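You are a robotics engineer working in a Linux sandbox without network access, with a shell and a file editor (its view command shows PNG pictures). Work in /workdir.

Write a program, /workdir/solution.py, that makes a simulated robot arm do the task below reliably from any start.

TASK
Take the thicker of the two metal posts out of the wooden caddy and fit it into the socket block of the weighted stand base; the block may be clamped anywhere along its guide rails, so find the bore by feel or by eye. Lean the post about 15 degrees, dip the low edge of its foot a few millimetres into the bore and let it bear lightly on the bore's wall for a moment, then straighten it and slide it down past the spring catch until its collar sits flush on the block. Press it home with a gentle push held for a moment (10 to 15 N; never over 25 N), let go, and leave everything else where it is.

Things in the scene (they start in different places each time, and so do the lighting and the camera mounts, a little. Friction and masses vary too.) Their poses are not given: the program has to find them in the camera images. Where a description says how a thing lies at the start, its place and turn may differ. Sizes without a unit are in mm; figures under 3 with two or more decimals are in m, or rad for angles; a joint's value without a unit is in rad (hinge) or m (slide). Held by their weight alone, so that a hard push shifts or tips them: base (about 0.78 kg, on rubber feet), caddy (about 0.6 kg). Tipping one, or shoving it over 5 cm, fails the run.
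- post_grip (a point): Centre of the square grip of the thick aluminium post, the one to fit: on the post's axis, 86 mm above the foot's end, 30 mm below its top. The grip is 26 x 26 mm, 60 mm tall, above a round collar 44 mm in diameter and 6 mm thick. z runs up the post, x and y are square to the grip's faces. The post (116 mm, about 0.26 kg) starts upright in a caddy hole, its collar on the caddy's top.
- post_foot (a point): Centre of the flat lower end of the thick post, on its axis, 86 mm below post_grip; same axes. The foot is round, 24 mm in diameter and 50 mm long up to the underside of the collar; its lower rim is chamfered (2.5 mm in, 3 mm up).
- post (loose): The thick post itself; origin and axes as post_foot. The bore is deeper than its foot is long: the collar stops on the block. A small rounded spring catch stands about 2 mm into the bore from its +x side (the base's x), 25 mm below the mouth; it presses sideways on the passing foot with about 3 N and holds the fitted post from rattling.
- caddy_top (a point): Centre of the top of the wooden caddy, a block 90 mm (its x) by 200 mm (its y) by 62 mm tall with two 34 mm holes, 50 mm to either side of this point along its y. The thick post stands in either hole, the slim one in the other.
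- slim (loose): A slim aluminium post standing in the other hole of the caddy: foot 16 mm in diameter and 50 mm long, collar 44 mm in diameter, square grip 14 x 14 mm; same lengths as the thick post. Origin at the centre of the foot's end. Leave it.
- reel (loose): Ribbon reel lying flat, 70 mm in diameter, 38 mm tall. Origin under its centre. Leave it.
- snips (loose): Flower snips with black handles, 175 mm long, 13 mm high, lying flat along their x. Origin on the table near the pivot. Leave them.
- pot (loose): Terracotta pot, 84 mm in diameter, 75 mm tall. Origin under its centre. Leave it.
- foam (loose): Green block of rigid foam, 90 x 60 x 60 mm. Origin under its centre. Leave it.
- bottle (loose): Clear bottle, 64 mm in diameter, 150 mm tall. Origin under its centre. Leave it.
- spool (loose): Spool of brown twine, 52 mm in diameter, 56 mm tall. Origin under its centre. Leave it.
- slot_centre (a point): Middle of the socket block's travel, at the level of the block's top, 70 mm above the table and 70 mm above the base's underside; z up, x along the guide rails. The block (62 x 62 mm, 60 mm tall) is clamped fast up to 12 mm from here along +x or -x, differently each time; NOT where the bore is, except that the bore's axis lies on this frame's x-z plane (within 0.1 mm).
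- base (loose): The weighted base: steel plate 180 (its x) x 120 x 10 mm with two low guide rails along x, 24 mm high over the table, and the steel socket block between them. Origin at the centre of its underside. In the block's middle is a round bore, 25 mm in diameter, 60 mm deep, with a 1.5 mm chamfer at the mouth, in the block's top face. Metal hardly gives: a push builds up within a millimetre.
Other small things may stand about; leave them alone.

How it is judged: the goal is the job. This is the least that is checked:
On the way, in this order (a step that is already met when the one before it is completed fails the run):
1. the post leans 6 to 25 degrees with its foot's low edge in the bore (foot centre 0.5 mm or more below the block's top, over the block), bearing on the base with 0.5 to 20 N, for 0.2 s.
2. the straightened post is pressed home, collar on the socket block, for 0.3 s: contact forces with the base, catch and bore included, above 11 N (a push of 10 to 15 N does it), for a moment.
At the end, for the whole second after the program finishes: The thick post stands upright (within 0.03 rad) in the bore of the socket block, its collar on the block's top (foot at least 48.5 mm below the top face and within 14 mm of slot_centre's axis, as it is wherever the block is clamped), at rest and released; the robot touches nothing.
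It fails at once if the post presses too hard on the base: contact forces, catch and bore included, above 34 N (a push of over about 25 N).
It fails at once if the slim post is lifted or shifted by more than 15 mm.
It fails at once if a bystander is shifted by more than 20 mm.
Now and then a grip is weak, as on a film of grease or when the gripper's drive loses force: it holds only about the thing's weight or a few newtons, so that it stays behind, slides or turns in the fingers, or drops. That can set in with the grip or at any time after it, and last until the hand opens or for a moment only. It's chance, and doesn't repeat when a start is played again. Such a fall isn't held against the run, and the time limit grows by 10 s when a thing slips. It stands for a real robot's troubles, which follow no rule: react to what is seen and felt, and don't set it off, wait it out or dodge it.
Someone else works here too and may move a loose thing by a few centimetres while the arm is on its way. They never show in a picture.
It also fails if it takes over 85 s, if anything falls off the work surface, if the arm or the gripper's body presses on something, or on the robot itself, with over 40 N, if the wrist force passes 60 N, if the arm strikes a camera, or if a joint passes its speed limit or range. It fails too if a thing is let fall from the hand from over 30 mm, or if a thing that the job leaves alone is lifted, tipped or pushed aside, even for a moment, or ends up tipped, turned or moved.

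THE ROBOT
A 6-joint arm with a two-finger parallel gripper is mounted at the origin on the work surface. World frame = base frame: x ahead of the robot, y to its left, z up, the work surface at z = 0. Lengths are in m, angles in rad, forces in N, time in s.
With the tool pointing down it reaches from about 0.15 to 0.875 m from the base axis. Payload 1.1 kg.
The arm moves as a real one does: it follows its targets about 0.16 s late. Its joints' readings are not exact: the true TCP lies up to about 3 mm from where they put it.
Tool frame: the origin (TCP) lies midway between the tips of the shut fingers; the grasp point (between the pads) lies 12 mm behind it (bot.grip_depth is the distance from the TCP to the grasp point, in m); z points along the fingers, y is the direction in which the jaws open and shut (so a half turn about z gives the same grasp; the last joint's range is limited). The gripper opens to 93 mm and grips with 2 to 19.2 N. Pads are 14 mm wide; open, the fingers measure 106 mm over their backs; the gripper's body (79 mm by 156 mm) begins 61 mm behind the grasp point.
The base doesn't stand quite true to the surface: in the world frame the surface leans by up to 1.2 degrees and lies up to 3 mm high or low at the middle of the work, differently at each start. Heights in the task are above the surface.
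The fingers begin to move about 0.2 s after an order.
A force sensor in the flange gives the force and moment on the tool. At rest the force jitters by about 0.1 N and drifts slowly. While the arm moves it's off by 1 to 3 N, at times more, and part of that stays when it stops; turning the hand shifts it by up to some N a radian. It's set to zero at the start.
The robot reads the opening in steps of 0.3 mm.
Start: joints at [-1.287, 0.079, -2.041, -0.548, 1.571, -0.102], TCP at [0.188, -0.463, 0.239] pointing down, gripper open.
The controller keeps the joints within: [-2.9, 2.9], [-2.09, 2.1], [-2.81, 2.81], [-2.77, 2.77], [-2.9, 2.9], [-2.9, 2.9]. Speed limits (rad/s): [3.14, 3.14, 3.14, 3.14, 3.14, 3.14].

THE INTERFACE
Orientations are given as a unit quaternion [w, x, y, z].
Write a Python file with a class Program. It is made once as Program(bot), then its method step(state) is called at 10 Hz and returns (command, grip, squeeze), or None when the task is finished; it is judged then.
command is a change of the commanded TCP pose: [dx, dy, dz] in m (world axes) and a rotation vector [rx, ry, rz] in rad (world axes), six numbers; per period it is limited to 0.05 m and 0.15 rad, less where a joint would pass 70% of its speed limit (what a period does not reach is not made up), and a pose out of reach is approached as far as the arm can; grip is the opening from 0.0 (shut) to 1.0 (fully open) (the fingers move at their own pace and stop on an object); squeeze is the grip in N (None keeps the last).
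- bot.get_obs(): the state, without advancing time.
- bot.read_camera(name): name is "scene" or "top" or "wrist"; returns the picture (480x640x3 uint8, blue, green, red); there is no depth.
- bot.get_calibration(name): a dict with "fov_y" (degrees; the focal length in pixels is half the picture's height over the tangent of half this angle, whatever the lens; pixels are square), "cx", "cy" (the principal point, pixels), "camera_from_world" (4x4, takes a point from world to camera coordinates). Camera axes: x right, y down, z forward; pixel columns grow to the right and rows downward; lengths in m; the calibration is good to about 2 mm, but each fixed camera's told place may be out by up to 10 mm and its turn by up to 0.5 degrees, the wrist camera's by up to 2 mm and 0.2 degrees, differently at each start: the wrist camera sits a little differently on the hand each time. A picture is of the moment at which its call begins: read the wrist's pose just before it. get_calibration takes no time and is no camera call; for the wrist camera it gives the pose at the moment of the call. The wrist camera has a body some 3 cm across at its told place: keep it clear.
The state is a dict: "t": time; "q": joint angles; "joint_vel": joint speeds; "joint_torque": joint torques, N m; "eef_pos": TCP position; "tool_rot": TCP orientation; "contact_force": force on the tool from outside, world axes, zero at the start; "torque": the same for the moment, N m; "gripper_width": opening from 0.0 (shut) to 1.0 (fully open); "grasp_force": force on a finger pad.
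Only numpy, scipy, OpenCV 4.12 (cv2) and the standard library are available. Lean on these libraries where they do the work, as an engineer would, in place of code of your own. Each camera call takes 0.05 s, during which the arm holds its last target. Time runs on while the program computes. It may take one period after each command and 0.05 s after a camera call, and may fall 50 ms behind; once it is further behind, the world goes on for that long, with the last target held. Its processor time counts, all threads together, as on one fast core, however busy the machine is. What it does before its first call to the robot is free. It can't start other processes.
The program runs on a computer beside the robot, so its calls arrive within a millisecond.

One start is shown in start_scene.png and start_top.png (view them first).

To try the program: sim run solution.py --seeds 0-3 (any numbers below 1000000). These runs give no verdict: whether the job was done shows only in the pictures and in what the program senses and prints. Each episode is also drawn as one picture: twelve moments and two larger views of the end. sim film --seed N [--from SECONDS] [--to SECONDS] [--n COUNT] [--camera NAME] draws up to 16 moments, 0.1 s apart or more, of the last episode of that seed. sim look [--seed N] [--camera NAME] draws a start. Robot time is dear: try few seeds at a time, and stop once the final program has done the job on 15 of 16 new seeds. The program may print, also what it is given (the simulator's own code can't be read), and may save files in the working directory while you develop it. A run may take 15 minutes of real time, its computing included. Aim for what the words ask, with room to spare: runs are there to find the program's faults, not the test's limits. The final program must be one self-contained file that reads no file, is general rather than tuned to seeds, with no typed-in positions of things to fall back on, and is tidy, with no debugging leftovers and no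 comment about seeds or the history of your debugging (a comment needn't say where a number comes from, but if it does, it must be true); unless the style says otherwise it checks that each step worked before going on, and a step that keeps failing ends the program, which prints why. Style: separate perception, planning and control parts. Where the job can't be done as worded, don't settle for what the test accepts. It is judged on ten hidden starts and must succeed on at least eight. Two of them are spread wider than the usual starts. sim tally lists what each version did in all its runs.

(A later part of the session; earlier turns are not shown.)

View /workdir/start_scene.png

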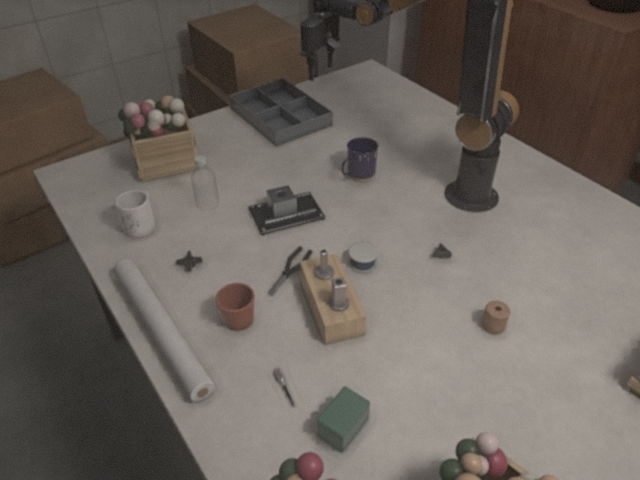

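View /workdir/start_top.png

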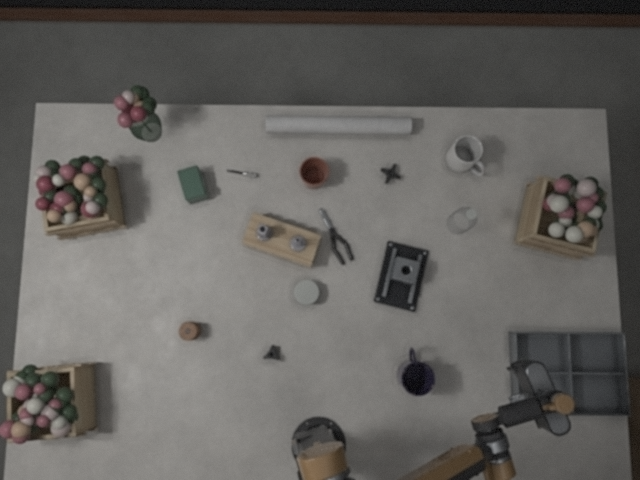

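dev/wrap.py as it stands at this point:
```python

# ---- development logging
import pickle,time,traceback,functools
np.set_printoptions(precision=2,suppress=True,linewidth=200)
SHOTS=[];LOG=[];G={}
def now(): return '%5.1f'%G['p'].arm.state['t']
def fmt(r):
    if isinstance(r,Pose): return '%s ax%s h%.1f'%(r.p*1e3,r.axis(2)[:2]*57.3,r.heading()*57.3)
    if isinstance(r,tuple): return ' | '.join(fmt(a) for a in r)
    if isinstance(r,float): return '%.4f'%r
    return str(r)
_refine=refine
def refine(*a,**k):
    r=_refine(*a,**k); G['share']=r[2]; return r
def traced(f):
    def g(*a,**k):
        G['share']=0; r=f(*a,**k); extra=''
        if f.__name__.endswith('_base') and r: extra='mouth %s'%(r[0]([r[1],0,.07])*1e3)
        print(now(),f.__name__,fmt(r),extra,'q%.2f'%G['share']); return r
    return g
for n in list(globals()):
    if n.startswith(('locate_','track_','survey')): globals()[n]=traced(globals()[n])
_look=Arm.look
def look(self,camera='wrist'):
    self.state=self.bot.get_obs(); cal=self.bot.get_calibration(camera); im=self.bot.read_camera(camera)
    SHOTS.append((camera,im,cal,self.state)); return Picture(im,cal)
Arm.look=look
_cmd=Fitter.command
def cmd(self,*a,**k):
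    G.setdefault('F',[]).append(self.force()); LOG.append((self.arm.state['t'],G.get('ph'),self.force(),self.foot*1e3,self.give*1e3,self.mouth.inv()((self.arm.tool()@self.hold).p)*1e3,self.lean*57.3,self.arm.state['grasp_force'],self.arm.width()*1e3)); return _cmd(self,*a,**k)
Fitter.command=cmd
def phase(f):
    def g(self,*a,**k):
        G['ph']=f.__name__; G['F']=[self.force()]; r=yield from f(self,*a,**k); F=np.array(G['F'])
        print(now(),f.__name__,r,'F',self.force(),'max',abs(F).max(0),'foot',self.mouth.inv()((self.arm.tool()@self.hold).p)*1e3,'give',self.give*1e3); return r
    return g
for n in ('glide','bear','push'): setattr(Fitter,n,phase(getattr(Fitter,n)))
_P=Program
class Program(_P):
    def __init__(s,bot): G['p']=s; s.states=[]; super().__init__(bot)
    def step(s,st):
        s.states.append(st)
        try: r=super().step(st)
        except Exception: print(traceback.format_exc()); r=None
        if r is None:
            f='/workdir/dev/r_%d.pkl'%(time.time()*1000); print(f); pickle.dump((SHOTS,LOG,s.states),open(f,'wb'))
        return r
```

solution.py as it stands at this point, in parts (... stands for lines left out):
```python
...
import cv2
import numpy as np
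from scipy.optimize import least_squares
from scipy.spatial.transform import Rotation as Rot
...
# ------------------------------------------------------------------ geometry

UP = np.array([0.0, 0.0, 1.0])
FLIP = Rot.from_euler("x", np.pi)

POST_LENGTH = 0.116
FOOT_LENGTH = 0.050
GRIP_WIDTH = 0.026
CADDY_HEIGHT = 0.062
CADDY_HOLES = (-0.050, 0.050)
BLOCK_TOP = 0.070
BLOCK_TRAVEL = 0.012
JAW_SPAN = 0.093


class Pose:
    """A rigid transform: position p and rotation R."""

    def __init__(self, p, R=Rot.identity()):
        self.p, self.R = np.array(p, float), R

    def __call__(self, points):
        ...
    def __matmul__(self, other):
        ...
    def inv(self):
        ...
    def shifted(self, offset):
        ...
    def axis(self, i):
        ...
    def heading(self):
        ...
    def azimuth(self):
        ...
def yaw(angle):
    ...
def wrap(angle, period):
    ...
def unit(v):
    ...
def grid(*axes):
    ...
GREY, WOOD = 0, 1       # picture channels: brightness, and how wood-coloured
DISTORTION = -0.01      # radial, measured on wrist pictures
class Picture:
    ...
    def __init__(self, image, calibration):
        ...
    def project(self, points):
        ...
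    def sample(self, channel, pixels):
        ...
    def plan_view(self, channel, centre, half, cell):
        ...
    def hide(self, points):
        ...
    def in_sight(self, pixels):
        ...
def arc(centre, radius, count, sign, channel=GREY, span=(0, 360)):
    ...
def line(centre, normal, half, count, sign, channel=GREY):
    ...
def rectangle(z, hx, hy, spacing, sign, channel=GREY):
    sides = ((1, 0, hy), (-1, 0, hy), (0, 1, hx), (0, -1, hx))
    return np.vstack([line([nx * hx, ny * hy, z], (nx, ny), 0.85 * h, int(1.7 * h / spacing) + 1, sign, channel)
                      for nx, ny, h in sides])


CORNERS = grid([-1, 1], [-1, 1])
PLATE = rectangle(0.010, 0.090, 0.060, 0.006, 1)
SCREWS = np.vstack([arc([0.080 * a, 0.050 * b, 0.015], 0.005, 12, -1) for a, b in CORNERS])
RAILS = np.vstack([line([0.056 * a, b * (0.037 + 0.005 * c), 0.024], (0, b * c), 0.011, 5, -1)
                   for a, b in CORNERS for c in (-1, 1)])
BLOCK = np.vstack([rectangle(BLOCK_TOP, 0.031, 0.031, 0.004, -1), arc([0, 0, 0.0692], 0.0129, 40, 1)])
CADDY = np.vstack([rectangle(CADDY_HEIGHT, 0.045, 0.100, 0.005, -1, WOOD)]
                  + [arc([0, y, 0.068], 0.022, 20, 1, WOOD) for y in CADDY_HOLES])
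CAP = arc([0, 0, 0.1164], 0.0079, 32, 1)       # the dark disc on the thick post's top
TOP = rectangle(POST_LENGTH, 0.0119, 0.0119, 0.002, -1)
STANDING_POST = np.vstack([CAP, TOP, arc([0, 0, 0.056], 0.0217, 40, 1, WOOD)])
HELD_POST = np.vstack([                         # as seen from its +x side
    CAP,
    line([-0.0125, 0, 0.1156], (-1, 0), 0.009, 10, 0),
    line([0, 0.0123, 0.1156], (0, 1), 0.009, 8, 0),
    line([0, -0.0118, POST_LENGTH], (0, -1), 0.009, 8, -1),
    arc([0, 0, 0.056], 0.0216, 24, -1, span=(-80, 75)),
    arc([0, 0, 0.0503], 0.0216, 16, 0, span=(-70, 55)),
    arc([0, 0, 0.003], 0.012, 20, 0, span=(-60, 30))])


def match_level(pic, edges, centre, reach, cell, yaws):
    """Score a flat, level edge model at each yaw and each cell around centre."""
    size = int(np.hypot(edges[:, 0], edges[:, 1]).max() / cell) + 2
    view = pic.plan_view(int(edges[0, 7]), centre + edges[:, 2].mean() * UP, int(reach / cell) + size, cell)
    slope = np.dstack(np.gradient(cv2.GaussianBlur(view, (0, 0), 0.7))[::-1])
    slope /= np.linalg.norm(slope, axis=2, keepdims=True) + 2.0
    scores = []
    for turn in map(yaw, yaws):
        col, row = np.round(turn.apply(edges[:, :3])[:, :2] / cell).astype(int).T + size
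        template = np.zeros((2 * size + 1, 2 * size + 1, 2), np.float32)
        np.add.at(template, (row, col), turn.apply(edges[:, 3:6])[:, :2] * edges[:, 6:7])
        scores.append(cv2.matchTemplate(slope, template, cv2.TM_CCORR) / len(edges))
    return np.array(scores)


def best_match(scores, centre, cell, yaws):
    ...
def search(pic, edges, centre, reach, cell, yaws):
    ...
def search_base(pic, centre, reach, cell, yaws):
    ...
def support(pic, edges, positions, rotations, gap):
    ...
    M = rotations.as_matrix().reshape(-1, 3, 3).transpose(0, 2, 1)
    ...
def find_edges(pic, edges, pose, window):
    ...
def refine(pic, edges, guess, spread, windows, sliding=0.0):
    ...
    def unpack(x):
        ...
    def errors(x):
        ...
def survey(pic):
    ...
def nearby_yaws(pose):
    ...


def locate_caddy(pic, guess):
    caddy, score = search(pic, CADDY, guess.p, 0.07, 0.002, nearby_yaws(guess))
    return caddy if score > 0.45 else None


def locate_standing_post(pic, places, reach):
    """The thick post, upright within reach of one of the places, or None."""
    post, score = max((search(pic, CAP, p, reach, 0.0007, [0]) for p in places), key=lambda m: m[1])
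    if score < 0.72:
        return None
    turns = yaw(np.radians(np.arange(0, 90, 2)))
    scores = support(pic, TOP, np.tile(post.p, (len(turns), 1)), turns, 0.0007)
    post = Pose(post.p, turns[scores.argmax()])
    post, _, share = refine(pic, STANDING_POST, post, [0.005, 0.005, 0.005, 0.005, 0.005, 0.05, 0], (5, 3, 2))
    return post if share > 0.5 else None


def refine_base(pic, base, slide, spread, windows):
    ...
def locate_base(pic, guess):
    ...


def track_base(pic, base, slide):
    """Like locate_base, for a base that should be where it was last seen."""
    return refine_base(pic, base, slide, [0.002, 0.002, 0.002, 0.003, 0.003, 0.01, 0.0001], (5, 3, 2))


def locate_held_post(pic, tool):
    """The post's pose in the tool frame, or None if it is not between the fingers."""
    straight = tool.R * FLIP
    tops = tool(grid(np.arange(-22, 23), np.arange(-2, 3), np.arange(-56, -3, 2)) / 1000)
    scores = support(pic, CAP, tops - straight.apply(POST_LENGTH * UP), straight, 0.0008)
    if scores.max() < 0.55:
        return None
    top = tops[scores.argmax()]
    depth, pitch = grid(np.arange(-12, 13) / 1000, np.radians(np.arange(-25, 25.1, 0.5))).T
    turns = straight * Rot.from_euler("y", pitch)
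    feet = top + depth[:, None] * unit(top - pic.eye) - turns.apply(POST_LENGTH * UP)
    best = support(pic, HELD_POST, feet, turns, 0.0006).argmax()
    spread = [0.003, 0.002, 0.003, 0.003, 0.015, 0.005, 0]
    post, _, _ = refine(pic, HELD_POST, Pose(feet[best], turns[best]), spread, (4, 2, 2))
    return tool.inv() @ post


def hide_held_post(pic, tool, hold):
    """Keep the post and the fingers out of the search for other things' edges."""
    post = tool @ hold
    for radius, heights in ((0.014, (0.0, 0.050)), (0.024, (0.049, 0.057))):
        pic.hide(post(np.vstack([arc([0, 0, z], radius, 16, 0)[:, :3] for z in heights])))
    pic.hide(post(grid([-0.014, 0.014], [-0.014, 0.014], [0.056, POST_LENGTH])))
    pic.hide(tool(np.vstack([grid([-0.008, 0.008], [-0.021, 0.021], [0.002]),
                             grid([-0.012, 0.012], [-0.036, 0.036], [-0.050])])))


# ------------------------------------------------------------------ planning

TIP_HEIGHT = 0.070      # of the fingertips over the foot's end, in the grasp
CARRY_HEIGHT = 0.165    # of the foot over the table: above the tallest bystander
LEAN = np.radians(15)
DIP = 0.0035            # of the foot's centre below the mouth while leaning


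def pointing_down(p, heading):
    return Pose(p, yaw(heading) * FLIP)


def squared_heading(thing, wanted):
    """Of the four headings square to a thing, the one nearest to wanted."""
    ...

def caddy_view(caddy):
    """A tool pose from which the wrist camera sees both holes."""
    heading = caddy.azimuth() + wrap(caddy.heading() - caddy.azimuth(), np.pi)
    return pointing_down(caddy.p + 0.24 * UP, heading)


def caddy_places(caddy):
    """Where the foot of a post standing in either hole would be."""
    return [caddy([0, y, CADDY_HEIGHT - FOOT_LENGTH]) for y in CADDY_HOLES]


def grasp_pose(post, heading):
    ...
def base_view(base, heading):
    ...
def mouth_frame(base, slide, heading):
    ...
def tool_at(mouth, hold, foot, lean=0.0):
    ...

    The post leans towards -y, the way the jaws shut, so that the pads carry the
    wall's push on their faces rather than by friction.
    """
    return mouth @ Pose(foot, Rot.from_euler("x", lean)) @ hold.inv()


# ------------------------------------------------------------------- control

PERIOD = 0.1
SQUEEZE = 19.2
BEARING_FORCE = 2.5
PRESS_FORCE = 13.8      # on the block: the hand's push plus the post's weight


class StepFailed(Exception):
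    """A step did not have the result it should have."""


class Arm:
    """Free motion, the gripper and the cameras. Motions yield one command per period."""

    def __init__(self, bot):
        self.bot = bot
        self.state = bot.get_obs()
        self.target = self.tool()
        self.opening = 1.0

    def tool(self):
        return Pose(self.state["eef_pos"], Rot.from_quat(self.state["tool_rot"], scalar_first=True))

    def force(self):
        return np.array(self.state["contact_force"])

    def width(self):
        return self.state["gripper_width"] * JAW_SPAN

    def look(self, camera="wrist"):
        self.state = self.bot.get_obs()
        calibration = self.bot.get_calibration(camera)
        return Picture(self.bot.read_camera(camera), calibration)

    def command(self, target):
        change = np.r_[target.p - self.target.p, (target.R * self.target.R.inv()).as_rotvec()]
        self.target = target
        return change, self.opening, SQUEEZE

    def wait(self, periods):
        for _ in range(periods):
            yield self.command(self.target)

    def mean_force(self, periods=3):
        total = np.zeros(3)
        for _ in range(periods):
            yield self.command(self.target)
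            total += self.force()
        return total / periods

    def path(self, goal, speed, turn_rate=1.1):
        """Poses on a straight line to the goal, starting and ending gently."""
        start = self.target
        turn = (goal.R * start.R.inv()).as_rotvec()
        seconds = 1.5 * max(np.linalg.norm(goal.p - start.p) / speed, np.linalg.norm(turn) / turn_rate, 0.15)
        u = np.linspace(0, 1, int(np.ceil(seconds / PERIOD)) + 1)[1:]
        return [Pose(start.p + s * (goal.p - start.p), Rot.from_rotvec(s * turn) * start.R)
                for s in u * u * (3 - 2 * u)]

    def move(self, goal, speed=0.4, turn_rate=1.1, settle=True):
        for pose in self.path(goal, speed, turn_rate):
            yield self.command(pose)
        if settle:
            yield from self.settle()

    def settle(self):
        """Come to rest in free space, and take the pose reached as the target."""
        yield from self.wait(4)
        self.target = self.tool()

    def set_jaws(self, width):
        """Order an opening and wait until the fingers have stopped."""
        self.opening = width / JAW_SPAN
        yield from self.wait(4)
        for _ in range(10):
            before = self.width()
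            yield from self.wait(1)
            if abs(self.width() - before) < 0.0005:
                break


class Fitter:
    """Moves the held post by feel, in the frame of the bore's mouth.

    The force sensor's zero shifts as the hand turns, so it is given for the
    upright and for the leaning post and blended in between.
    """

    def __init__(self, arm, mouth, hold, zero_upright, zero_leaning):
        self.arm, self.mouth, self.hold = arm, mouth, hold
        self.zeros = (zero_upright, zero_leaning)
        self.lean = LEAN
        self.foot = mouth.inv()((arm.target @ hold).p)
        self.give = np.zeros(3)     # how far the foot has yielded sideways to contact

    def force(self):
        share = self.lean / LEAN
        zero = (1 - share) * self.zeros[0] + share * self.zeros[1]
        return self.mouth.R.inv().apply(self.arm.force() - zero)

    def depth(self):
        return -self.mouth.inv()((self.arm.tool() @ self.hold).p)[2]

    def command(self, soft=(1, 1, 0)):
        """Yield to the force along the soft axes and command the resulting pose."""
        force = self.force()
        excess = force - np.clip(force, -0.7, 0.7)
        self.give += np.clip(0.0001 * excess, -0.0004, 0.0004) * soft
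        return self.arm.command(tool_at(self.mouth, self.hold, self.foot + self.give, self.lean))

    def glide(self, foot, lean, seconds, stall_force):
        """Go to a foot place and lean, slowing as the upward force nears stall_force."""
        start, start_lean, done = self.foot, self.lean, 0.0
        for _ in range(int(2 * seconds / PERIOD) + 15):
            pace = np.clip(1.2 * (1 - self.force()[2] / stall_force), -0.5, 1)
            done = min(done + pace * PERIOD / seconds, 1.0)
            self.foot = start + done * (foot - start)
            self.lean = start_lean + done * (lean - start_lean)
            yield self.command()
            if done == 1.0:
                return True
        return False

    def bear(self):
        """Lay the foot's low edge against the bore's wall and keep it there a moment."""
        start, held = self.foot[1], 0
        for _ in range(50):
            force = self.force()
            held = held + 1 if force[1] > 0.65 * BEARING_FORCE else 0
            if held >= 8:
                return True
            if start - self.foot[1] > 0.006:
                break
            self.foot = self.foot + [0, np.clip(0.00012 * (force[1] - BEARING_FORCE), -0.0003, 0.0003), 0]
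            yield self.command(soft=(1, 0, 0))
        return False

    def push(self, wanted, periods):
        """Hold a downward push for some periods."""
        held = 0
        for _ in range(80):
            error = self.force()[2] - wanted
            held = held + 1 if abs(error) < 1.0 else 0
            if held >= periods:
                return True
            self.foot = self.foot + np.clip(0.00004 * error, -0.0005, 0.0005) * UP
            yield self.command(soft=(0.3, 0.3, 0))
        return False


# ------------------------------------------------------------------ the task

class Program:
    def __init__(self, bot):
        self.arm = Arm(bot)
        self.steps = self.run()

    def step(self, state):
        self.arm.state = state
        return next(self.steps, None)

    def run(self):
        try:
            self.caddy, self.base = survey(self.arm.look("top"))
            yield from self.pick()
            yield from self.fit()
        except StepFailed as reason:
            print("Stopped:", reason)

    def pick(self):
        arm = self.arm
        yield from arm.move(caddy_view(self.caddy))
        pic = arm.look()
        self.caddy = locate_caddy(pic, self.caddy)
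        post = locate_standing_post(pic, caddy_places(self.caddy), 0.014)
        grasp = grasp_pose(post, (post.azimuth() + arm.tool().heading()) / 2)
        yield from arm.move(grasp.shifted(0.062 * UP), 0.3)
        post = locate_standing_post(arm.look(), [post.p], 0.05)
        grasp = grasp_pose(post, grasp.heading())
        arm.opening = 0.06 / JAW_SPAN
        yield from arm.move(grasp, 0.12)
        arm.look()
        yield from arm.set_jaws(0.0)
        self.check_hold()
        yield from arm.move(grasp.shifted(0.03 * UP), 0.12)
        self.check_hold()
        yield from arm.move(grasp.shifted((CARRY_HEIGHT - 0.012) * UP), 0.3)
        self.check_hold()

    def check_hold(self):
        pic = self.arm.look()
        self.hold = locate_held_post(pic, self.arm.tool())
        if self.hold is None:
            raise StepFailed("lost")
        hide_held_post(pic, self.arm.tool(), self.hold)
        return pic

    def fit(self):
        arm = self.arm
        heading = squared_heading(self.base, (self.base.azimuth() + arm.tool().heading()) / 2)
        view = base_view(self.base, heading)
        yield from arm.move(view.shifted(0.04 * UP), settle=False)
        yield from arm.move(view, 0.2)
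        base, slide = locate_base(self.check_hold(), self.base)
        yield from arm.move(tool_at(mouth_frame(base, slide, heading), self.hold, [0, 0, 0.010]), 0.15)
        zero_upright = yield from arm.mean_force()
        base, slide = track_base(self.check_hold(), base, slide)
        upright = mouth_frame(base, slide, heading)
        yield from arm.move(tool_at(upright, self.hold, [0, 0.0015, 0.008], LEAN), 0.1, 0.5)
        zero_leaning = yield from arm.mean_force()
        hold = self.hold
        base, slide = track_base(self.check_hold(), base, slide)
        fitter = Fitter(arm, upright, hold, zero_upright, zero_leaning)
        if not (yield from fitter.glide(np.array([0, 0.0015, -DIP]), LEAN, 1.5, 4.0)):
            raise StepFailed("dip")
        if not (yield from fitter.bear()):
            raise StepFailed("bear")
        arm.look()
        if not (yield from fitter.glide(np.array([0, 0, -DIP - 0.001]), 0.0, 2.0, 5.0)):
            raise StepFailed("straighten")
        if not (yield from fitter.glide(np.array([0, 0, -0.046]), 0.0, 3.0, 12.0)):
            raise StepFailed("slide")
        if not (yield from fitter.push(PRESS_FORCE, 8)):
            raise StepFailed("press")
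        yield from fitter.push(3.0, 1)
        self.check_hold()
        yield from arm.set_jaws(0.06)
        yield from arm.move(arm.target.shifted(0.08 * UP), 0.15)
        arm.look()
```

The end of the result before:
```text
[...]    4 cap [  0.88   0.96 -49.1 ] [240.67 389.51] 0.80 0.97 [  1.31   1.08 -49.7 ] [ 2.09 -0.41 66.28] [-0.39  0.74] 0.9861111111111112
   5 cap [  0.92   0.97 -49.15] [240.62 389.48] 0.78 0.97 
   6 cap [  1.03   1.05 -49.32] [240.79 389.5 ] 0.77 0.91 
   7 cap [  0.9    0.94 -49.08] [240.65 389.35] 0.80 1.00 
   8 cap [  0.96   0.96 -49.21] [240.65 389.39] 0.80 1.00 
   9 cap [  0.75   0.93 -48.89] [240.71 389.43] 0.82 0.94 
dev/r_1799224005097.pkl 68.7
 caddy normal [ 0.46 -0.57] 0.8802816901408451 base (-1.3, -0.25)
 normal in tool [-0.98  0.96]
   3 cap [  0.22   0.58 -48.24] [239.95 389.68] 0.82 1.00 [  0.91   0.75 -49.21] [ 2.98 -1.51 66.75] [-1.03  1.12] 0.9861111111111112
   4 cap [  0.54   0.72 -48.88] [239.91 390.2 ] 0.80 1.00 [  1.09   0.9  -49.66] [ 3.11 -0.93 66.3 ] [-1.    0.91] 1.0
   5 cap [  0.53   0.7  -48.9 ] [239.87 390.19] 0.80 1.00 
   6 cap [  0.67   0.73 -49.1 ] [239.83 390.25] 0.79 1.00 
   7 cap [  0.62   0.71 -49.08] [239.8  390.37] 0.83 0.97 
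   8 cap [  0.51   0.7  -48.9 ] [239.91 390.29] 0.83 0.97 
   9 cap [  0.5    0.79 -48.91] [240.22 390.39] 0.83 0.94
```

```bash
cd /workdir; python3 - <<'E'
s=open('solution.py').read()
a=s.index('CAP = arc('); b=s.index('def match_level')
s=s[:a]+'''CAP = arc([0, 0, 0.1164], 0.00805, 32, 1)       # the dark disc on the thick post's top
TOP = rectangle(POST_LENGTH, 0.012, 0.012, 0.002, -1)
POST_IN_CADDY = np.vstack([CAP, TOP, arc([0, 0, 0.056], 0.0219, 40, 1, WOOD)])
GRIPPED_IN_CADDY = np.vstack([CAP, arc([0, 0, 0.056], 0.0219, 40, 1, WOOD, span=(-95, 85))])


'''+s[b:]
s=s.replace('''def locate_standing_post(pic, places, reach):
    """The thick post, upright within reach of one of the places, or None."""''','''def locate_standing_post(pic, places, reach, in_caddy):
    """The thick post, upright within reach of one of the places, or None."""''')
s=s.replace('''    post, _, share = refine(pic, STANDING_POST, post, [0.005, 0.005, 0.005, 0.005, 0.005, 0.05, 0], (5, 3, 2))
''','''    edges = POST_IN_CADDY if in_caddy else np.vstack([CAP, TOP])
    post, _, share = refine(pic, edges, post, [0.005, 0.005, 0.005, 0.005, 0.005, 0.05, 0], (5, 3, 2))
''')
a=s.index('def locate_held_post'); b=s.index('def hide_held_post')
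s=s[:a]+'''def locate_cap(pic, tool):
    """The centre of the post's top in the tool frame, or None if it is not between the fingers."""
    straight = tool.R * FLIP
    feet = tool(grid(np.arange(-20, 21), np.arange(-5, 6), np.arange(-58, -1, 2)) / 1000 + POST_LENGTH * UP)
    scores = support(pic, CAP, feet, straight, 0.0008)
    guess = Pose(feet[scores.argmax()], straight)
    post, _, share = refine(pic, CAP, guess, [0.01, 0.01, 0.01, 0, 0, 0, 0], (4, 2, 2))
    return tool.inv()(post(POST_LENGTH * UP)) if scores.max() > 0.5 and share > 0.6 else None


class Hold:
    """The post's pose in the tool frame: measured at the grasp, then followed by its cap."""

    def __init__(self, pic, tool, cap, axis=None):
        """axis is the post's direction, if known; in the caddy the collar shows it."""
        straight = tool.R * FLIP
        if axis is None:
            edges = GRIPPED_IN_CADDY.copy()
            edges[:, 2] -= POST_LENGTH
            spread = [0.01, 0.01, 0.01, 0.015, 0.015, 0, 0]
            top, _, _ = refine(pic, edges, Pose(tool(cap), straight), spread, (8, 4, 2, 2))
        else:
            top = Pose(tool(cap), Rot.align_vectors(axis, straight.apply(UP))[0] * straight)
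        self.first_cap, self.first_top = cap, tool.inv() @ top
        self.eye = tool.inv()(pic.eye)
        self.cap = cap
        self.pose = self.first_top @ Pose(-POST_LENGTH * UP)

    def update(self, cap):
        """Take in a new sight of the cap; returns how far the post has slipped."""
        if np.linalg.norm(unit(cap - self.eye) - unit(self.cap - self.eye)) < 0.003:
            return 0.0
        pitch = 0.0
        lever = PAD_CENTRE - cap[2]
        if abs(cap[0] - self.first_cap[0]) > 0.0012 and lever > 0.012:
            pitch = np.arctan2(self.first_cap[0] - cap[0], lever)
        else:       # a plain slide: the line of sight fixes it better than the cap's size does
            ray = cap - self.eye
            cap = self.eye + ray * (self.first_cap[0] - self.eye[0]) / ray[0]
        top = Pose(self.first_top.p + cap - self.first_cap, Rot.from_euler("y", pitch) * self.first_top.R)
        before, self.cap, self.pose = self.pose, cap, top @ Pose(-POST_LENGTH * UP)
        return np.linalg.norm(self.pose.p - before.p)


'''+s[b:]
s=s.replace("JAW_SPAN = 0.093\n","JAW_SPAN = 0.093\nPAD_CENTRE = -0.015     # along the tool's z\n")
a=s.index('# ------------------------------------------------------------------- control')
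s=s[:a]+'''# ------------------------------------------------------------------- control

PERIOD = 0.1
SQUEEZE = 19.2
OPEN_WIDTH = 0.060
BEARING_FORCE = 2.5
PRESS_FORCE = 13.8      # on the block: the hand's push plus the post's weight
SLIDE_SPEED = 0.008     # slow enough to stop gently wherever the collar lands


class StepFailed(Exception):
    """A step did not have the result it should have."""


class PostLost(StepFailed):
    """The post is no longer in the hand."""


class Arm:
    """Free motion, the gripper and the cameras. Motions yield one command per period."""

    def __init__(self, bot):
        self.bot = bot
        self.state = bot.get_obs()
        self.target = self.tool()
        self.opening = 1.0
        self.holding = False

    def tool(self):
        return Pose(self.state["eef_pos"], Rot.from_quat(self.state["tool_rot"], scalar_first=True))

    def force(self):
        return np.array(self.state["contact_force"])

    def width(self):
        return self.state["gripper_width"] * JAW_SPAN

    def look(self, camera="wrist"):
        self.state = self.bot.get_obs()
        calibration = self.bot.get_calibration(camera)
        return Picture(self.bot.read_camera(camera), calibration)

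    def command(self, target):
        if self.holding and self.width() < GRIP_WIDTH / 2:
            self.holding = False
            raise PostLost("the fingers shut on nothing")
        change = np.r_[target.p - self.target.p, (target.R * self.target.R.inv()).as_rotvec()]
        self.target = target
        return change, self.opening, SQUEEZE

    def wait(self, periods):
        for _ in range(periods):
            yield self.command(self.target)

    def force_zero(self):
        """The force read at rest in free space."""
        total = np.zeros(3)
        for _ in range(3):
            yield self.command(self.target)
            total += self.force()
        self.target = self.tool()
        return total / 3

    def path(self, goal, speed, turn_rate=1.1):
        """Poses on a straight line to the goal, starting and ending gently."""
        start = self.target
        turn = (goal.R * start.R.inv()).as_rotvec()
        seconds = 1.5 * max(np.linalg.norm(goal.p - start.p) / speed, np.linalg.norm(turn) / turn_rate, 0.15)
        u = np.linspace(0, 1, int(np.ceil(seconds / PERIOD)) + 1)[1:]
        return [Pose(start.p + s * (goal.p - start.p), Rot.from_rotvec(s * turn) * start.R) for s in ease(u)]

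    def move(self, goal, speed=0.4, turn_rate=1.1, settle=True):
        for pose in self.path(goal, speed, turn_rate):
            yield self.command(pose)
        if settle:
            yield from self.settle()

    def move_guarded(self, goal, speed, limit):
        """Move, but stop if the upward force grows by limit; returns whether the goal was reached."""
        zero = self.force()[2]
        for pose in self.path(goal, speed) + [goal] * 4:
            if self.force()[2] - zero > limit:
                yield self.command(self.tool().shifted(0.001 * UP))
                yield from self.wait(3)
                return False
            yield self.command(pose)
        return True

    def settle(self):
        """Come to rest in free space, and take the pose reached as the target."""
        yield from self.wait(4)
        self.target = self.tool()

    def set_jaws(self, width):
        """Order an opening and wait until the fingers have stopped."""
        self.holding = False
        self.opening = width / JAW_SPAN
        yield from self.wait(4)
        for _ in range(10):
            before = self.width()
            yield from self.wait(1)
            if abs(self.width() - before) < 0.0005:
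                break


class Fitter:
    """Moves the held post by feel, in the frame of the bore's mouth.

    The force sensor's zero shifts as the hand turns, so it is given for the
    upright and for the leaning post and blended in between.
    """

    def __init__(self, arm, mouth, hold, lean, zero_upright, zero_leaning):
        self.arm, self.mouth, self.lean = arm, mouth, lean
        self.zeros = (zero_upright, zero_leaning)
        self.give = np.zeros(3)     # how far the foot has yielded sideways to contact
        self.adopt(hold)

    def adopt(self, hold):
        """Go on from the present target with this pose of the post in the hand."""
        self.hold = hold
        self.foot = self.mouth.inv()((self.arm.target @ hold).p) - self.give

    def force(self):
        share = self.lean / LEAN
        zero = (1 - share) * self.zeros[0] + share * self.zeros[1]
        return self.mouth.R.inv().apply(self.arm.force() - zero)

    def place(self):
        """Where the foot is, by the arm's readings."""
        return self.mouth.inv()((self.arm.tool() @ self.hold).p)

    def command(self, soft=(1, 1, 0)):
        """Yield to the force along the soft axes and command the resulting pose."""
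        force = self.force()
        excess = force - np.clip(force, -0.7, 0.7)
        self.give += np.clip(0.00008 * excess, -0.0004, 0.0004) * soft
        return self.arm.command(tool_at(self.mouth, self.hold, self.foot + self.give, self.lean))

    def rest(self, periods):
        for _ in range(periods):
            yield self.command()

    def glide(self, foot, lean, seconds, stall_force, profile=lambda u: u):
        """Go to a foot place and lean, slowing as the upward force nears stall_force."""
        start, start_lean, done, stalled = self.foot, self.lean, 0.0, 0
        for _ in range(int(2 * seconds / PERIOD) + 15):
            pace = np.clip(1.3 * (1 - self.force()[2] / stall_force), -0.5, 1)
            stalled = stalled + 1 if pace < 0.2 else 0
            done = np.clip(done + pace * PERIOD / seconds, 0, 1)
            self.foot = start + profile(done) * (foot - start)
            self.lean = start_lean + profile(done) * (lean - start_lean)
            yield self.command()
            if done == 1 or stalled > 10:
                break
        return done == 1

    def bear(self):
        """Lay the foot's low edge against the bore's wall and keep it there a moment."""
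        start, held, touched = self.foot[1], 0, False
        for _ in range(60):
            force = self.force()[1]
            held = held + 1 if force > 0.6 * BEARING_FORCE else 0
            if held >= 8 or start - self.foot[1] > 0.006:
                break
            step = np.clip(0.00006 * (force - BEARING_FORCE), -0.00015, 0.0003)
            if held and not touched:        # drop the arm's lag, or the force would run on
                touched, step = True, self.place()[1] - self.give[1] - self.foot[1]
            self.foot = self.foot + [0, step, 0]
            yield self.command(soft=(1, 0, 0))
        return held >= 8

    def push(self, wanted, periods):
        """Bring the downward push gradually to wanted and keep it there for some periods."""
        held = 0
        for _ in range(100):
            force = self.force()[2]
            held = held + 1 if abs(force - wanted) < 1.0 else 0
            if held >= periods:
                return True
            limit = 0.0005 if force < 4.5 else 0.00018
            self.foot = self.foot + np.clip(0.00005 * (force - wanted), -limit, 0.0002) * UP
            yield self.command()
        return False


# ------------------------------------------------------------------ the task

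ATTEMPTS = 5


class Program:
    def __init__(self, bot):
        self.arm = Arm(bot)
        self.caddy = self.base = self.slide = self.hold = None
        self.in_bore = False        # where the post was last set down or seen standing
        self.has_leaned = False
        self.steps = self.run()

    def step(self, state):
        self.arm.state = state
        return next(self.steps, None)

    def run(self):
        for _ in range(ATTEMPTS):
            try:
                yield from self.attempt()
                print("The post is fitted.")
                return
            except StepFailed as failure:
                reason = failure
                print(f"At {self.arm.state['t']:.1f} s: {reason}")
        print(f"Giving up after {ATTEMPTS} attempts: {reason}")

    def attempt(self):
        """Take the job from wherever the last attempt left it to its end."""
        if self.caddy is None:
            found = survey(self.arm.look("top"))
            if found is None:
                yield from self.arm.wait(5)
                raise StepFailed("the caddy and the base are not both in the top picture")
            self.caddy, self.base = found
        if not self.arm.holding:
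            post = yield from self.find_post()
            yield from self.grasp(post)
            if self.in_bore and self.has_leaned:
                zero = yield from self.arm.force_zero()
                fitter = Fitter(self.arm, self.mouth(), self.hold.pose, 0.0, zero, zero)
                return (yield from self.finish(fitter, post_weighed=False))
            yield from self.lift()
        fitter = yield from self.approach_bore()
        yield from self.lean_in(fitter)
        yield from self.finish(fitter)

    def mouth(self):
        return mouth_frame(self.base, self.slide, self.arm.target.heading())

    def rise(self, height):
        target = self.arm.target
        if target.p[2] < height:
            yield from self.arm.move(target.shifted((height - target.p[2]) * UP), 0.25, settle=False)

    def find_post(self):
        """Find the standing post, looking first where it was last."""
        arm = self.arm
        if arm.width() < OPEN_WIDTH - 0.005:
            yield from arm.set_jaws(OPEN_WIDTH)
        for in_bore in (self.in_bore, not self.in_bore):
            yield from self.rise(0.22)
            if in_bore:
                yield from arm.move(view_from_above(self.base, arm.target.heading()))
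                pic = arm.look()
                places = [self.base([self.slide or 0, 0, BLOCK_TOP - depth]) for depth in (FOOT_LENGTH, 0.025)]
            else:
                yield from arm.move(caddy_view(self.caddy))
                pic = arm.look()
                self.caddy = locate_caddy(pic, self.caddy) or self.caddy
                places = caddy_places(self.caddy)
            post = locate_standing_post(pic, places, 0.016, not in_bore)
            if post is not None:
                self.in_bore = in_bore
                return post
        raise StepFailed("the post stands neither in the caddy nor in the bore")

    def grasp(self, post):
        arm = self.arm
        heading = (post.azimuth() + arm.target.heading()) / 2
        for _ in range(3):
            grasp = grasp_pose(post, heading)
            yield from arm.move(grasp.shifted(0.062 * UP), 0.3)
            post = locate_standing_post(arm.look(), [post.p], 0.05, not self.in_bore)
            if post is None:
                raise StepFailed("the post is not where it was seen")
            heading = grasp.heading()
            if np.linalg.norm((post.p - grasp.p)[:2]) < 0.008:
                break
        arm.opening = OPEN_WIDTH / JAW_SPAN
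        if not (yield from arm.move_guarded(grasp_pose(post, heading), 0.1, 8.0)):
            raise StepFailed("the hand met something on its way down to the post")
        cap = locate_cap(arm.look(), arm.tool())
        if cap is None or max(abs(cap[:2])) > 0.005:
            raise StepFailed("the post is not midway between the open fingers")
        yield from arm.set_jaws(0.0)
        pic = arm.look()
        cap = locate_cap(pic, arm.tool())
        if cap is None or abs(arm.width() - GRIP_WIDTH) > 0.002:
            raise StepFailed("the fingers did not shut squarely on the post's grip")
        self.hold = Hold(pic, arm.tool(), cap, self.base.axis(2) if self.in_bore else None)
        arm.holding = True

    def check_hold(self):
        """Look at the post in the hand; returns how far it has slipped and the picture."""
        pic, tool = self.arm.look(), self.arm.tool()
        cap = locate_cap(pic, tool)
        if cap is None:
            self.arm.holding = False
            raise PostLost("the post is not between the fingers")
        slip = self.hold.update(cap)
        hide_held_post(pic, tool, self.hold.pose)
        return slip, pic

    def lift(self):
        """Draw the post out of its hole, checking the grip while it can still be set back."""
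        arm = self.arm
        start, along = arm.target, (arm.target @ self.hold.pose).axis(2)
        yield from arm.move(start.shifted(0.025 * along), 0.08)
        slip, _ = self.check_hold()
        if slip > 0.002:
            yield from arm.move(start.shifted(min(slip, 0.025) * along), 0.05)
            yield from arm.set_jaws(OPEN_WIDTH)
            raise StepFailed("the post slipped as it was lifted")
        height = 0.065 if self.in_bore else CARRY_HEIGHT - (CADDY_HEIGHT - FOOT_LENGTH)
        yield from arm.move(start.shifted(height * along), 0.08 if self.in_bore else 0.3, settle=False)

    def approach_bore(self):
        """Find the bore and hold the post leaning just above it; returns a Fitter."""
        arm = self.arm
        heading = squared_heading(self.base, (self.base.azimuth() + arm.target.heading()) / 2)
        view = base_view(self.base, heading)
        yield from self.rise(view.p[2])
        yield from arm.move(Pose([*view.p[:2], arm.target.p[2]], view.R), settle=False)
        yield from arm.move(view, 0.2)
        self.base, self.slide = self.see_base(locate_base, self.base)
        self.in_bore = True
        above = tool_at(self.mouth(), self.hold.pose, [0, 0, 0.012])
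        if not (yield from arm.move_guarded(above, 0.15, 6.0)):
            raise StepFailed("the post met something above the block")
        zero_upright = yield from arm.force_zero()
        self.base, self.slide = self.see_base(track_base, self.base, self.slide)
        mouth = mouth_frame(self.base, self.slide, heading)
        yield from arm.move(tool_at(mouth, self.hold.pose, [0, DIP_OFFSET, 0.008], LEAN), 0.1, 0.5)
        zero_leaning = yield from arm.force_zero()
        base, slide = self.see_base(track_base, self.base, self.slide)
        if np.linalg.norm(mouth_frame(base, slide, heading).p - mouth.p) > 0.003:
            raise StepFailed("the base has moved")
        return Fitter(arm, mouth, self.hold.pose, LEAN, zero_upright, zero_leaning)

    def see_base(self, finder, *known):
        _, pic = self.check_hold()
        found = finder(pic, *known)
        if found is None:
            raise StepFailed("the base is not where it was seen")
        return found

    def follow_slip(self, fitter):
        slip, _ = self.check_hold()
        if slip:
            fitter.adopt(self.hold.pose)

    def lean_in(self, fitter):
        """Dip the leaning foot into the bore, let it bear on the wall, and straighten it."""
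        yield from fitter.glide(np.array([0, DIP_OFFSET, -DIP]), LEAN, 1.8, 4.0)
        yield from fitter.rest(3)
        self.follow_slip(fitter)
        if fitter.place()[2] > -0.002:
            raise StepFailed("the foot did not dip into the bore")
        self.has_leaned = yield from fitter.bear()
        depth = min(fitter.foot[2], -DIP)
        yield from fitter.glide(np.array([0, DIP_OFFSET / 2, depth]), LEAN, 0.5, 5.0)
        if not (yield from fitter.glide(np.array([0, 0, depth - 0.001]), 0.0, 2.5, 6.0, ease)):
            raise StepFailed("the post jammed while it was straightened")

    def finish(self, fitter, post_weighed=True):
        """Slide the upright post down the bore, press it home and let go."""
        arm = self.arm
        self.follow_slip(fitter)
        near_home = np.array([*fitter.foot[:2], 0.002 - FOOT_LENGTH])
        travel = fitter.foot[2] - near_home[2]
        if travel > 0.002:
            yield from fitter.glide(near_home, 0.0, travel / SLIDE_SPEED, 10.0)
        pressed = False
        if self.has_leaned:
            pressed = yield from fitter.push(PRESS_FORCE - (0 if post_weighed else POST_WEIGHT), 8)
        yield from fitter.push(POST_WEIGHT if post_weighed else 0.0, 1)
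        yield from arm.set_jaws(OPEN_WIDTH)
        cap = locate_cap(arm.look(), arm.tool())
        top = None if cap is None else fitter.mouth.inv()(arm.tool()(cap))
        yield from arm.move(arm.target.shifted(0.08 * UP), 0.15)
        if not self.has_leaned:
            raise StepFailed("the foot did not bear on the bore's wall")
        if not pressed:
            raise StepFailed("the push could not be held")
        if top is None or abs(top[2] - (POST_LENGTH - FOOT_LENGTH)) > 0.004:
            raise StepFailed("the collar is not down on the block")
'''
s=s.replace("GRIP_WIDTH = 0.026\n","GRIP_WIDTH = 0.026\nPOST_WEIGHT = 2.5\n")
s=s.replace("def grid(","def ease(u):\n    return u * u * (3 - 2 * u)\n\n\ndef grid(")
s=s.replace("while leaning\n","while leaning\nDIP_OFFSET = 0.0014     # of the foot's centre off the bore's axis, to clear the wall on the way in\n")
s=s.replace('''def caddy_places''','''def view_from_above(thing, heading):
    return pointing_down(thing.p + 0.22 * UP, squared_heading(thing, (thing.azimuth() + heading) / 2))


def caddy_places''')
open('solution.py','w').write(s)
w=open('dev/wrap.py').read()
w=w.replace("_P=Program","""_hi=Hold.__init__
def hi(self,*a): _hi(self,*a); print(now(),'hold',fmt(self.pose),'q%.2f'%G['share'])
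Hold.__init__=hi
_hu=Hold.update
def hu(self,cap):
    r=_hu(self,cap)
    if r: print(now(),'SLIP %.1f'%(r*1e3),fmt(self.pose),'gf %.1f'%G['p'].arm.state['grasp_force'])
    return r
Hold.update=hu
_lc=locate_cap
def locate_cap(pic,tool):
    r=_lc(pic,tool); p=G['p']
    if r is None: print(now(),'no cap')
    elif not p.arm.holding: print(now(),'cap',r*1e3,'' if p.slide is None else 'in mouth %s'%(p.mouth().inv()(tool(r))*1e3))
    return r
_P=Program""").replace("if n.startswith(('locate_','track_','survey')):","if n.startswith(('locate_','track_','survey')) and n!='locate_cap':")
open('dev/wrap.py','w').write(w)
E
cat solution.py dev/wrap.py > dev/t.py; sim run dev/t.py --seeds 1-6
```

```text
seed 1: ran (36.83 s, 0.63 s of it while the program computed)
  peaks (forces smoothed over 0.04 s; joint_speed as a share of its limit): {'wrist_N': 12.28, 'joint_speed': 0.4}
  printed:
      0.0 survey [410. 336.   0.] ax[0. 0.] h18.0 | [ 542. -276.    0.] ax[0. 0.] h30.0  q0.00
      4.2 locate_caddy [414. 328.   0.] ax[0. 0.] h15.0  q0.00
      4.2 locate_standing_post [401.72 374.72   6.03] ax[0.15 0.07] h9.4  q0.88
      5.2 locate_standing_post [401.97 373.67   7.85] ax[ 0.09 -0.1 ] h9.7  q0.89
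      6.7 cap [  1.57   1.08 -50.15] 
      7.2 cap [  1.77  -1.14 -50.66] 
      7.2 hold [ 0.84 -1.79 65.67] ax[0.34 0.28] h-0.0 q1.00
     12.2 locate_base [ 550.43 -287.64   -2.19] ax[ 0.5  -0.57] h30.4 | -0.0057 mouth [ 546.16 -291.2    67.81] q0.91
     13.8 track_base [ 550.06 -287.56   -1.74] ax[ 0.32 -0.66] h30.4 | -0.0057 mouth [ 545.51 -291.27   68.25] q0.91
     15.3 track_base [ 550.14 -287.92   -1.91] ax[ 0.19 -0.54] h30.2 | -0.0058 mouth [ 545.38 -291.48   68.08] q0.87
     17.2 glide True F [0.44 0.4  0.5 ] max [0.41 0.41 0.6 ] foot [ 0.12  1.38 -2.62] give [0. 0. 0.]
     19.2 bear True F [0.52 2.07 0.89] max [1.66 2.19 0.81] foot [ 0.47  0.57 -4.  ] give [0.52 0.   0.  ]
     19.8 glide True F [ 0.78  0.76 -0.22] max [1.03 2.15 1.42] foot [ 0.31  0.76 -3.67] give [0.56 0.41 0.  ]
     22.3 glide True F [-0.06 -0.33  0.14] max [1.39 0.95 0.85] foot [ 0.69  0.44 -4.72] give [0.75 0.38 0.  ]
     27.9 glide True F [ 0.06 -0.69  0.94] max [1.74 1.03 1.29] foot [ -0.16   0.28 -47.46] give [-0.31  0.19  0.  ]
     31.9 push True F [-0.87  1.24 13.63] max [ 2.98  4.26 14.25] foot [  0.05  -0.81 -50.55] give [-1.62  3.01  0.  ]
     33.7 push True F [ 3.55 -5.79  3.02] max [ 3.63  5.99 13.98] foot [ -0.43   0.51 -50.38] give [-0.58  0.91  0.  ]
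     34.3 cap [  2.69  -0.12 -52.39] in mouth [-0.09  0.58 66.3 ]
    The post is fitted.
    /workdir/dev/r_1799224279239.pkl
seed 2: ran (35.96 s, 0.66 s of it while the program computed)
  peaks (forces smoothed over 0.04 s; joint_speed as a share of its limit): {'wrist_N': 11.13, 'joint_speed': 0.3}; upsets: ['base was moved 19 mm at 11.6 s']
  printed:
      0.0 survey [ 406. -140.    0.] ax[0. 0.] h156.0 | [578. 280.   0.] ax[0. 0.] h150.0  q0.00
      2.5 locate_caddy [ 400. -142.    0.] ax[0. 0.] h159.0  q0.00
      2.5 locate_standing_post [418.09 -94.88   3.98] ax[-0.29 -0.06] h66.0  q0.86
      3.5 locate_standing_post None  q0.50
    At 3.5 s: the post is not where it was seen
      4.8 locate_caddy [ 400. -142.    0.] ax[0. 0.] h159.0  q0.00
      4.8 locate_standing_post [417.99 -95.13   3.95] ax[-0.24 -0.04] h66.1  q0.84
      5.8 locate_standing_post [416.82 -95.47   4.74] ax[-0.5  -0.25] h65.3  q0.72
      7.3 cap [  0.18   1.22 -48.97] 
      7.8 cap [  0.33   0.52 -49.28] 
      7.8 hold [ 2.15 -0.5  65.79] ax[-0.57  0.59] h0.0 q0.96
     11.8 locate_base [584.75 269.06  -0.75] ax[-0.21 -1.03] h151.3 | -0.0003 mouth [584.77 267.65  69.24] q0.90
     13.5 track_base [585.34 269.17   0.61] ax[-0.37 -0.89] h151.3 | -0.0002 mouth [585.1  267.97  70.6 ] q0.91
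     15.1 track_base [585.18 269.32   0.5 ] ax[-0.44 -0.79] h151.3 | -0.0002 mouth [584.8  268.27  70.49] q0.82
     16.9 glide True F [ 0.78 -0.59  0.96] max [0.57 0.52 0.84] foot [ 0.43  1.22 -2.4 ] give [0. 0. 0.]
     18.9 bear True F [0.61 2.37 0.69] max [2.67 2.83 1.57] foot [ 0.59  0.68 -3.6 ] give [1.28 0.   0.  ]
     19.4 glide True F [-0.27  1.01  0.56] max [0.61 2.37 0.78] foot [ 1.23  0.76 -3.56] give [1.28 0.37 0.  ]
     21.9 glide True F [ 0.38 -1.04  0.3 ] max [1.1  1.72 0.86] foot [ 1.27  0.49 -4.58] give [1.21 0.65 0.  ]
     27.4 glide True F [ 0.98 -0.47  1.65] max [2.35 2.8  1.85] foot [  0.42  -0.24 -47.22] give [ 0.2  -0.09  0.  ]
     31.1 push True F [-0.   -1.09 13.27] max [ 3.18  4.16 14.12] foot [  0.82   0.63 -49.65] give [-0.81 -2.79  0.  ]
     32.8 push True F [4.21 5.31 1.65] max [ 4.34  5.36 13.47] foot [  0.02  -0.59 -49.53] give [ 1.09 -0.82  0.  ]
     33.4 cap [ -0.25  -0.47 -50.2 ] in mouth [-0.77 -0.33 65.44]
    The post is fitted.
    /workdir/dev/r_1799224278093.pkl
seed 3: ran (35.85 s, 0.65 s of it while the program computed)
  peaks (forces smoothed over 0.04 s; joint_speed as a share of its limit): {'wrist_N': 12.0, 'joint_speed': 0.45}; upsets: ['base was moved 25 mm at 9.4 s']
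  printed:
      0.0 survey [430. 176.   0.] ax[0. 0.] h150.0 | [ 506. -276.    0.] ax[0. 0.] h6.0  q0.00
      3.6 locate_caddy [432. 186.   0.] ax[0. 0.] h147.0  q0.00
      3.6 locate_standing_post [401.25 145.5    4.65] ax[-0.31 -0.1 ] h55.6  q0.78
      4.6 locate_standing_post [402.09 144.9    3.9 ] ax[-0.62 -0.  ] h56.0  q0.67
      6.1 cap [ -0.23   0.42 -48.52] 
      6.6 cap [ -0.15   0.28 -48.79] 
      6.6 hold [ 3.33 -0.94 65.9 ] ax[-1.26  0.73] h0.0 q0.97
     10.7 locate_base [ 496.48 -241.73   -5.17] ax[-1.19 -0.11] h5.1 | 0.0076 mouth [ 502.61 -241.18   64.97] q0.92
     12.4 track_base [ 495.56 -241.42   -6.22] ax[-1.39 -0.21] h5.1 | 0.0076 mouth [ 501.38 -241.     63.95] q0.89
     13.9 track_base [ 495.74 -242.02   -6.23] ax[-1.43 -0.42] h5.0 | 0.0075 mouth [ 501.49 -241.87   63.94] q0.87
     15.8 glide True F [ 1.4  -0.65  0.64] max [1.05 0.65 0.74] foot [ 0.35  1.23 -2.33] give [0.02 0.   0.  ]
     18.4 bear True F [0.08 2.54 0.47] max [2.34 2.46 1.07] foot [ 0.96 -0.4  -3.77] give [ 1.01 -0.03  0.  ]
     19.1 glide True F [0.09 0.07 0.07] max [0.34 2.63 1.3 ] foot [ 0.76  0.01 -3.59] give [1.01 0.66 0.  ]
     21.6 glide True F [ 0.1  -0.67  0.2 ] max [0.85 2.27 0.85] foot [ 0.95 -0.17 -4.76] give [ 1.03 -0.5   0.  ]
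     27.1 glide True F [0.61 0.13 1.1 ] max [2.02 0.67 1.62] foot [ -0.07  -0.55 -47.31] give [-0.17 -0.5   0.  ]
     30.7 push True F [-1.22  1.27 14.53] max [ 3.71  1.85 14.54] foot [  0.64  -1.43 -49.06] give [-2.67  1.07  0.  ]
     32.7 push True F [ 4.31 -3.18  3.22] max [ 6.65  4.37 15.13] foot [ -0.68  -0.53 -48.92] give [-0.39 -0.39  0.  ]
     33.3 cap [ -0.01   1.36 -50.04] in mouth [-2.16 -0.92 65.76]
    The post is fitted.
    /workdir/dev/r_1799224278649.pkl
seed 4: ran (34.37 s, 0.67 s of it while the program computed)
  peaks (forces smoothed over 0.04 s; joint_speed as a share of its limit): {'wrist_N': 11.58, 'joint_speed': 0.32}
  printed:
      0.0 survey [ 594. -240.    0.] ax[0. 0.] h174.0 | [430. 312.   0.] ax[0. 0.] h150.0  q0.00
      2.8 locate_caddy [ 606. -244.    0.] ax[0. 0.] h177.0  q0.00
      2.8 locate_standing_post [ 610.04 -192.25    9.64] ax[0.03 0.11] h83.3  q0.87
      3.8 locate_standing_post [ 608.85 -192.85    9.09] ax[-0.11  0.07] h83.2  q0.87
      5.3 cap [ -0.22   0.53 -47.67] 
      5.8 cap [ -0.09  -0.2  -47.91] 
      5.8 hold [ 0.85  0.37 67.6 ] ax[-0.29 -0.22] h-0.0 q1.00
     10.4 locate_base [432.01 313.74  -1.11] ax[0.8  0.37] h150.8 | 0.0005 mouth [432.58 314.43  68.88] q0.96
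     12.0 track_base [432.24 313.57  -0.49] ax[0.55 0.43] h150.8 | 0.0005 mouth [432.43 314.37  69.51] q0.93
     13.6 track_base [432.45 313.92  -0.76] ax[0.45 0.5 ] h150.8 | 0.0006 mouth [432.48 314.82  69.24] q0.83
     15.4 glide True F [ 0.62 -0.66  0.72] max [0.85 0.93 0.48] foot [ 0.26  1.41 -2.41] give [ 0.01 -0.02  0.  ]
     17.3 bear True F [0.93 2.22 0.14] max [1.7  2.4  0.78] foot [ 0.59  0.54 -3.64] give [ 0.93 -0.02  0.  ]
     17.8 glide True F [0.34 1.6  0.13] max [0.94 2.78 0.54] foot [ 0.91  0.59 -3.56] give [0.98 0.69 0.  ]
     20.3 glide True F [ 0.56 -1.51  0.26] max [0.81 1.85 0.64] foot [ 1.06  0.22 -4.59] give [0.99 0.25 0.  ]
     25.8 glide True F [1.07 0.18 1.11] max [1.74 3.13 1.9 ] foot [  0.4   -0.74 -47.26] give [ 0.17 -0.66  0.  ]
     29.6 push True F [-0.39 -1.05 13.1 ] max [ 2.78  4.6  15.1 ] foot [  0.73   0.2  -50.06] give [-0.67 -3.12  0.  ]
     31.2 push True F [3.34 4.08 3.24] max [ 4.19  5.23 13.3 ] foot [  0.14  -1.1  -49.98] give [ 0.95 -1.06  0.  ]
     31.8 cap [ -0.1   -0.92 -49.06] in mouth [-0.01 -1.01 65.82]
    The post is fitted.
    /workdir/dev/r_1799224276362.pkl
seed 5: ran (34.66 s, 0.66 s of it while the program computed)
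  peaks (forces smoothed over 0.04 s; joint_speed as a share of its limit): {'wrist_N': 10.79, 'joint_speed': 0.4}
  printed:
      0.0 survey [418. 336.   0.] ax[0. 0.] h156.0 | [ 538. -252.    0.] ax[0. 0.] h162.0  q0.00
      4.2 locate_caddy [414. 340.   0.] ax[0. 0.] h156.0  q0.00
      4.2 locate_standing_post [393.57 293.68   6.41] ax[-0.12 -0.31] h64.1  q0.81
      5.3 locate_standing_post [395.19 293.6    9.34] ax[-0.26 -0.22] h62.7  q0.85
      6.6 cap [  0.51   0.37 -49.22] 
      7.2 cap [  0.82   0.76 -49.81] 
      7.2 hold [ 1.27 -0.17 65.77] ax[-0.07  0.51] h0.0 q1.00
     11.7 locate_base [ 540.9 -249.5   -9.2] ax[-0.4 -1.1] h164.6 | 0.0044 mouth [ 536.16 -249.68   60.78] q0.91
     13.2 track_base [ 540.39 -249.25   -8.92] ax[-0.57 -1.09] h164.7 | 0.0045 mouth [ 535.4  -249.4    61.04] q0.94
     14.8 track_base [ 540.49 -249.15   -9.15] ax[-0.56 -1.02] h164.5 | 0.0045 mouth [ 535.48 -249.2    60.81] q0.88
     16.6 glide True F [1.77 0.01 1.04] max [1.58 0.39 0.86] foot [ 0.57  1.23 -2.07] give [0.08 0.   0.  ]
     19.0 bear True F [-0.26  2.77  0.4 ] max [2.58 2.54 1.45] foot [ 1.18  0.55 -3.7 ] give [1.27 0.   0.  ]
     19.5 glide True F [-0.15  2.54  0.4 ] max [0.5  2.77 0.89] foot [ 1.34  0.53 -3.63] give [1.27 0.76 0.  ]
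     22.0 glide True F [ 0.45 -1.55  0.03] max [0.78 2.54 0.94] foot [ 1.25  0.44 -4.55] give [1.28 0.36 0.  ]
     27.5 glide True F [-0.41 -0.9   1.06] max [1.7  1.56 1.26] foot [  0.58  -0.08 -47.28] give [0.54 0.04 0.  ]
     30.0 push True F [-0.98 -0.78 13.87] max [ 5.23  1.17 13.84] foot [  1.66  -0.24 -49.65] give [-3.03 -0.07  0.  ]
     31.5 push True F [ 5.25 -1.64  3.47] max [ 7.24  2.35 13.87] foot [  0.04  -0.05 -49.51] give [-0.61 -0.7   0.  ]
     32.1 cap [  1.47   0.57 -50.73] in mouth [-0.9 -0.1 65.8]
    The post is fitted.
    /workdir/dev/r_1799224317277.pkl
seed 6: ran (34.79 s, 0.69 s of it while the program computed)
  peaks (forces smoothed over 0.04 s; joint_speed as a share of its limit): {'wrist_N': 11.88, 'joint_speed': 0.28}
  printed:
      0.0 survey [ 614. -216.    0.] ax[0. 0.] h150.0 | [550. 268.   0.] ax[0. 0.] h174.0  q0.00
      2.9 locate_caddy [ 616. -212.    0.] ax[0. 0.] h150.0  q0.00
      2.9 locate_standing_post [ 644.91 -167.33    7.74] ax[0.2  0.04] h42.7  q0.84
      4.0 locate_standing_post [ 643.6  -167.65    7.7 ] ax[0.16 0.07] h43.1  q0.86
      5.4 cap [  1.27   1.02 -49.19] 
      6.0 cap [  1.11   0.37 -49.59] 
      6.0 hold [ 1.36  1.09 66.11] ax[-0.02 -0.32] h-0.0 q1.00
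     10.2 locate_base [547.83 272.01   1.45] ax[ 0.47 -0.02] h170.9 | -0.0097 mouth [557.99 270.44  71.37] q0.94
     11.7 track_base [548.   272.02   1.42] ax[0.24 0.  ] h170.8 | -0.0096 mouth [557.81 270.49  71.38] q0.91
     13.3 track_base [548.08 271.53   1.95] ax[ 0.25 -0.13] h170.8 | -0.0096 mouth [557.88 269.84  71.91] q0.91
     15.2 glide True F [ 0.94 -0.43  1.07] max [0.75 0.71 1.52] foot [ 0.35  1.3  -2.88] give [ 0. -0.  0.]
     17.8 bear True F [1.29 2.88 0.83] max [1.54 2.91 1.62] foot [ 0.53 -0.37 -3.78] give [ 0.97 -0.    0.  ]
     18.3 glide True F [-0.16  0.82  0.53] max [1.29 2.88 0.83] foot [ 1.32 -0.34 -3.23] give [1.05 0.68 0.  ]
     20.8 glide True F [ 0.13 -1.52 -0.32] max [0.51 2.35 1.03] foot [ 1.1  -0.1  -4.49] give [ 1.05 -0.24  0.  ]
     26.3 glide True F [0.6  0.25 0.3 ] max [2.29 1.52 1.43] foot [ -0.04  -0.78 -47.2 ] give [-0.25 -0.58  0.  ]
     29.7 push True F [-0.63 -1.09 13.35] max [ 3.69  3.43 14.12] foot [  0.87  -0.3  -49.72] give [-2.1  -3.35  0.  ]
     31.5 push True F [3.94 3.09 2.37] max [ 5.29  4.   13.72] foot [ -0.39  -1.26 -49.55] give [ 0.39 -1.8   0.  ]
     32.1 cap [  1.27  -0.46 -50.81] in mouth [-0.43 -1.44 66.19]
    The post is fitted.
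    /workdir/dev/r_1799224317797.pkl
seed 1 drawn, picture: /workdir/pics/film_16_1.png
seed 2 drawn, picture: /workdir/pics/film_16_2.png
seed 3 drawn, picture: /workdir/pics/film_16_3.png
seed 4 drawn, picture: /workdir/pics/film_16_4.png
seed 5 drawn, picture: /workdir/pics/film_16_5.png
seed 6 drawn, picture: /workdir/pics/film_16_6.png
6 run
```

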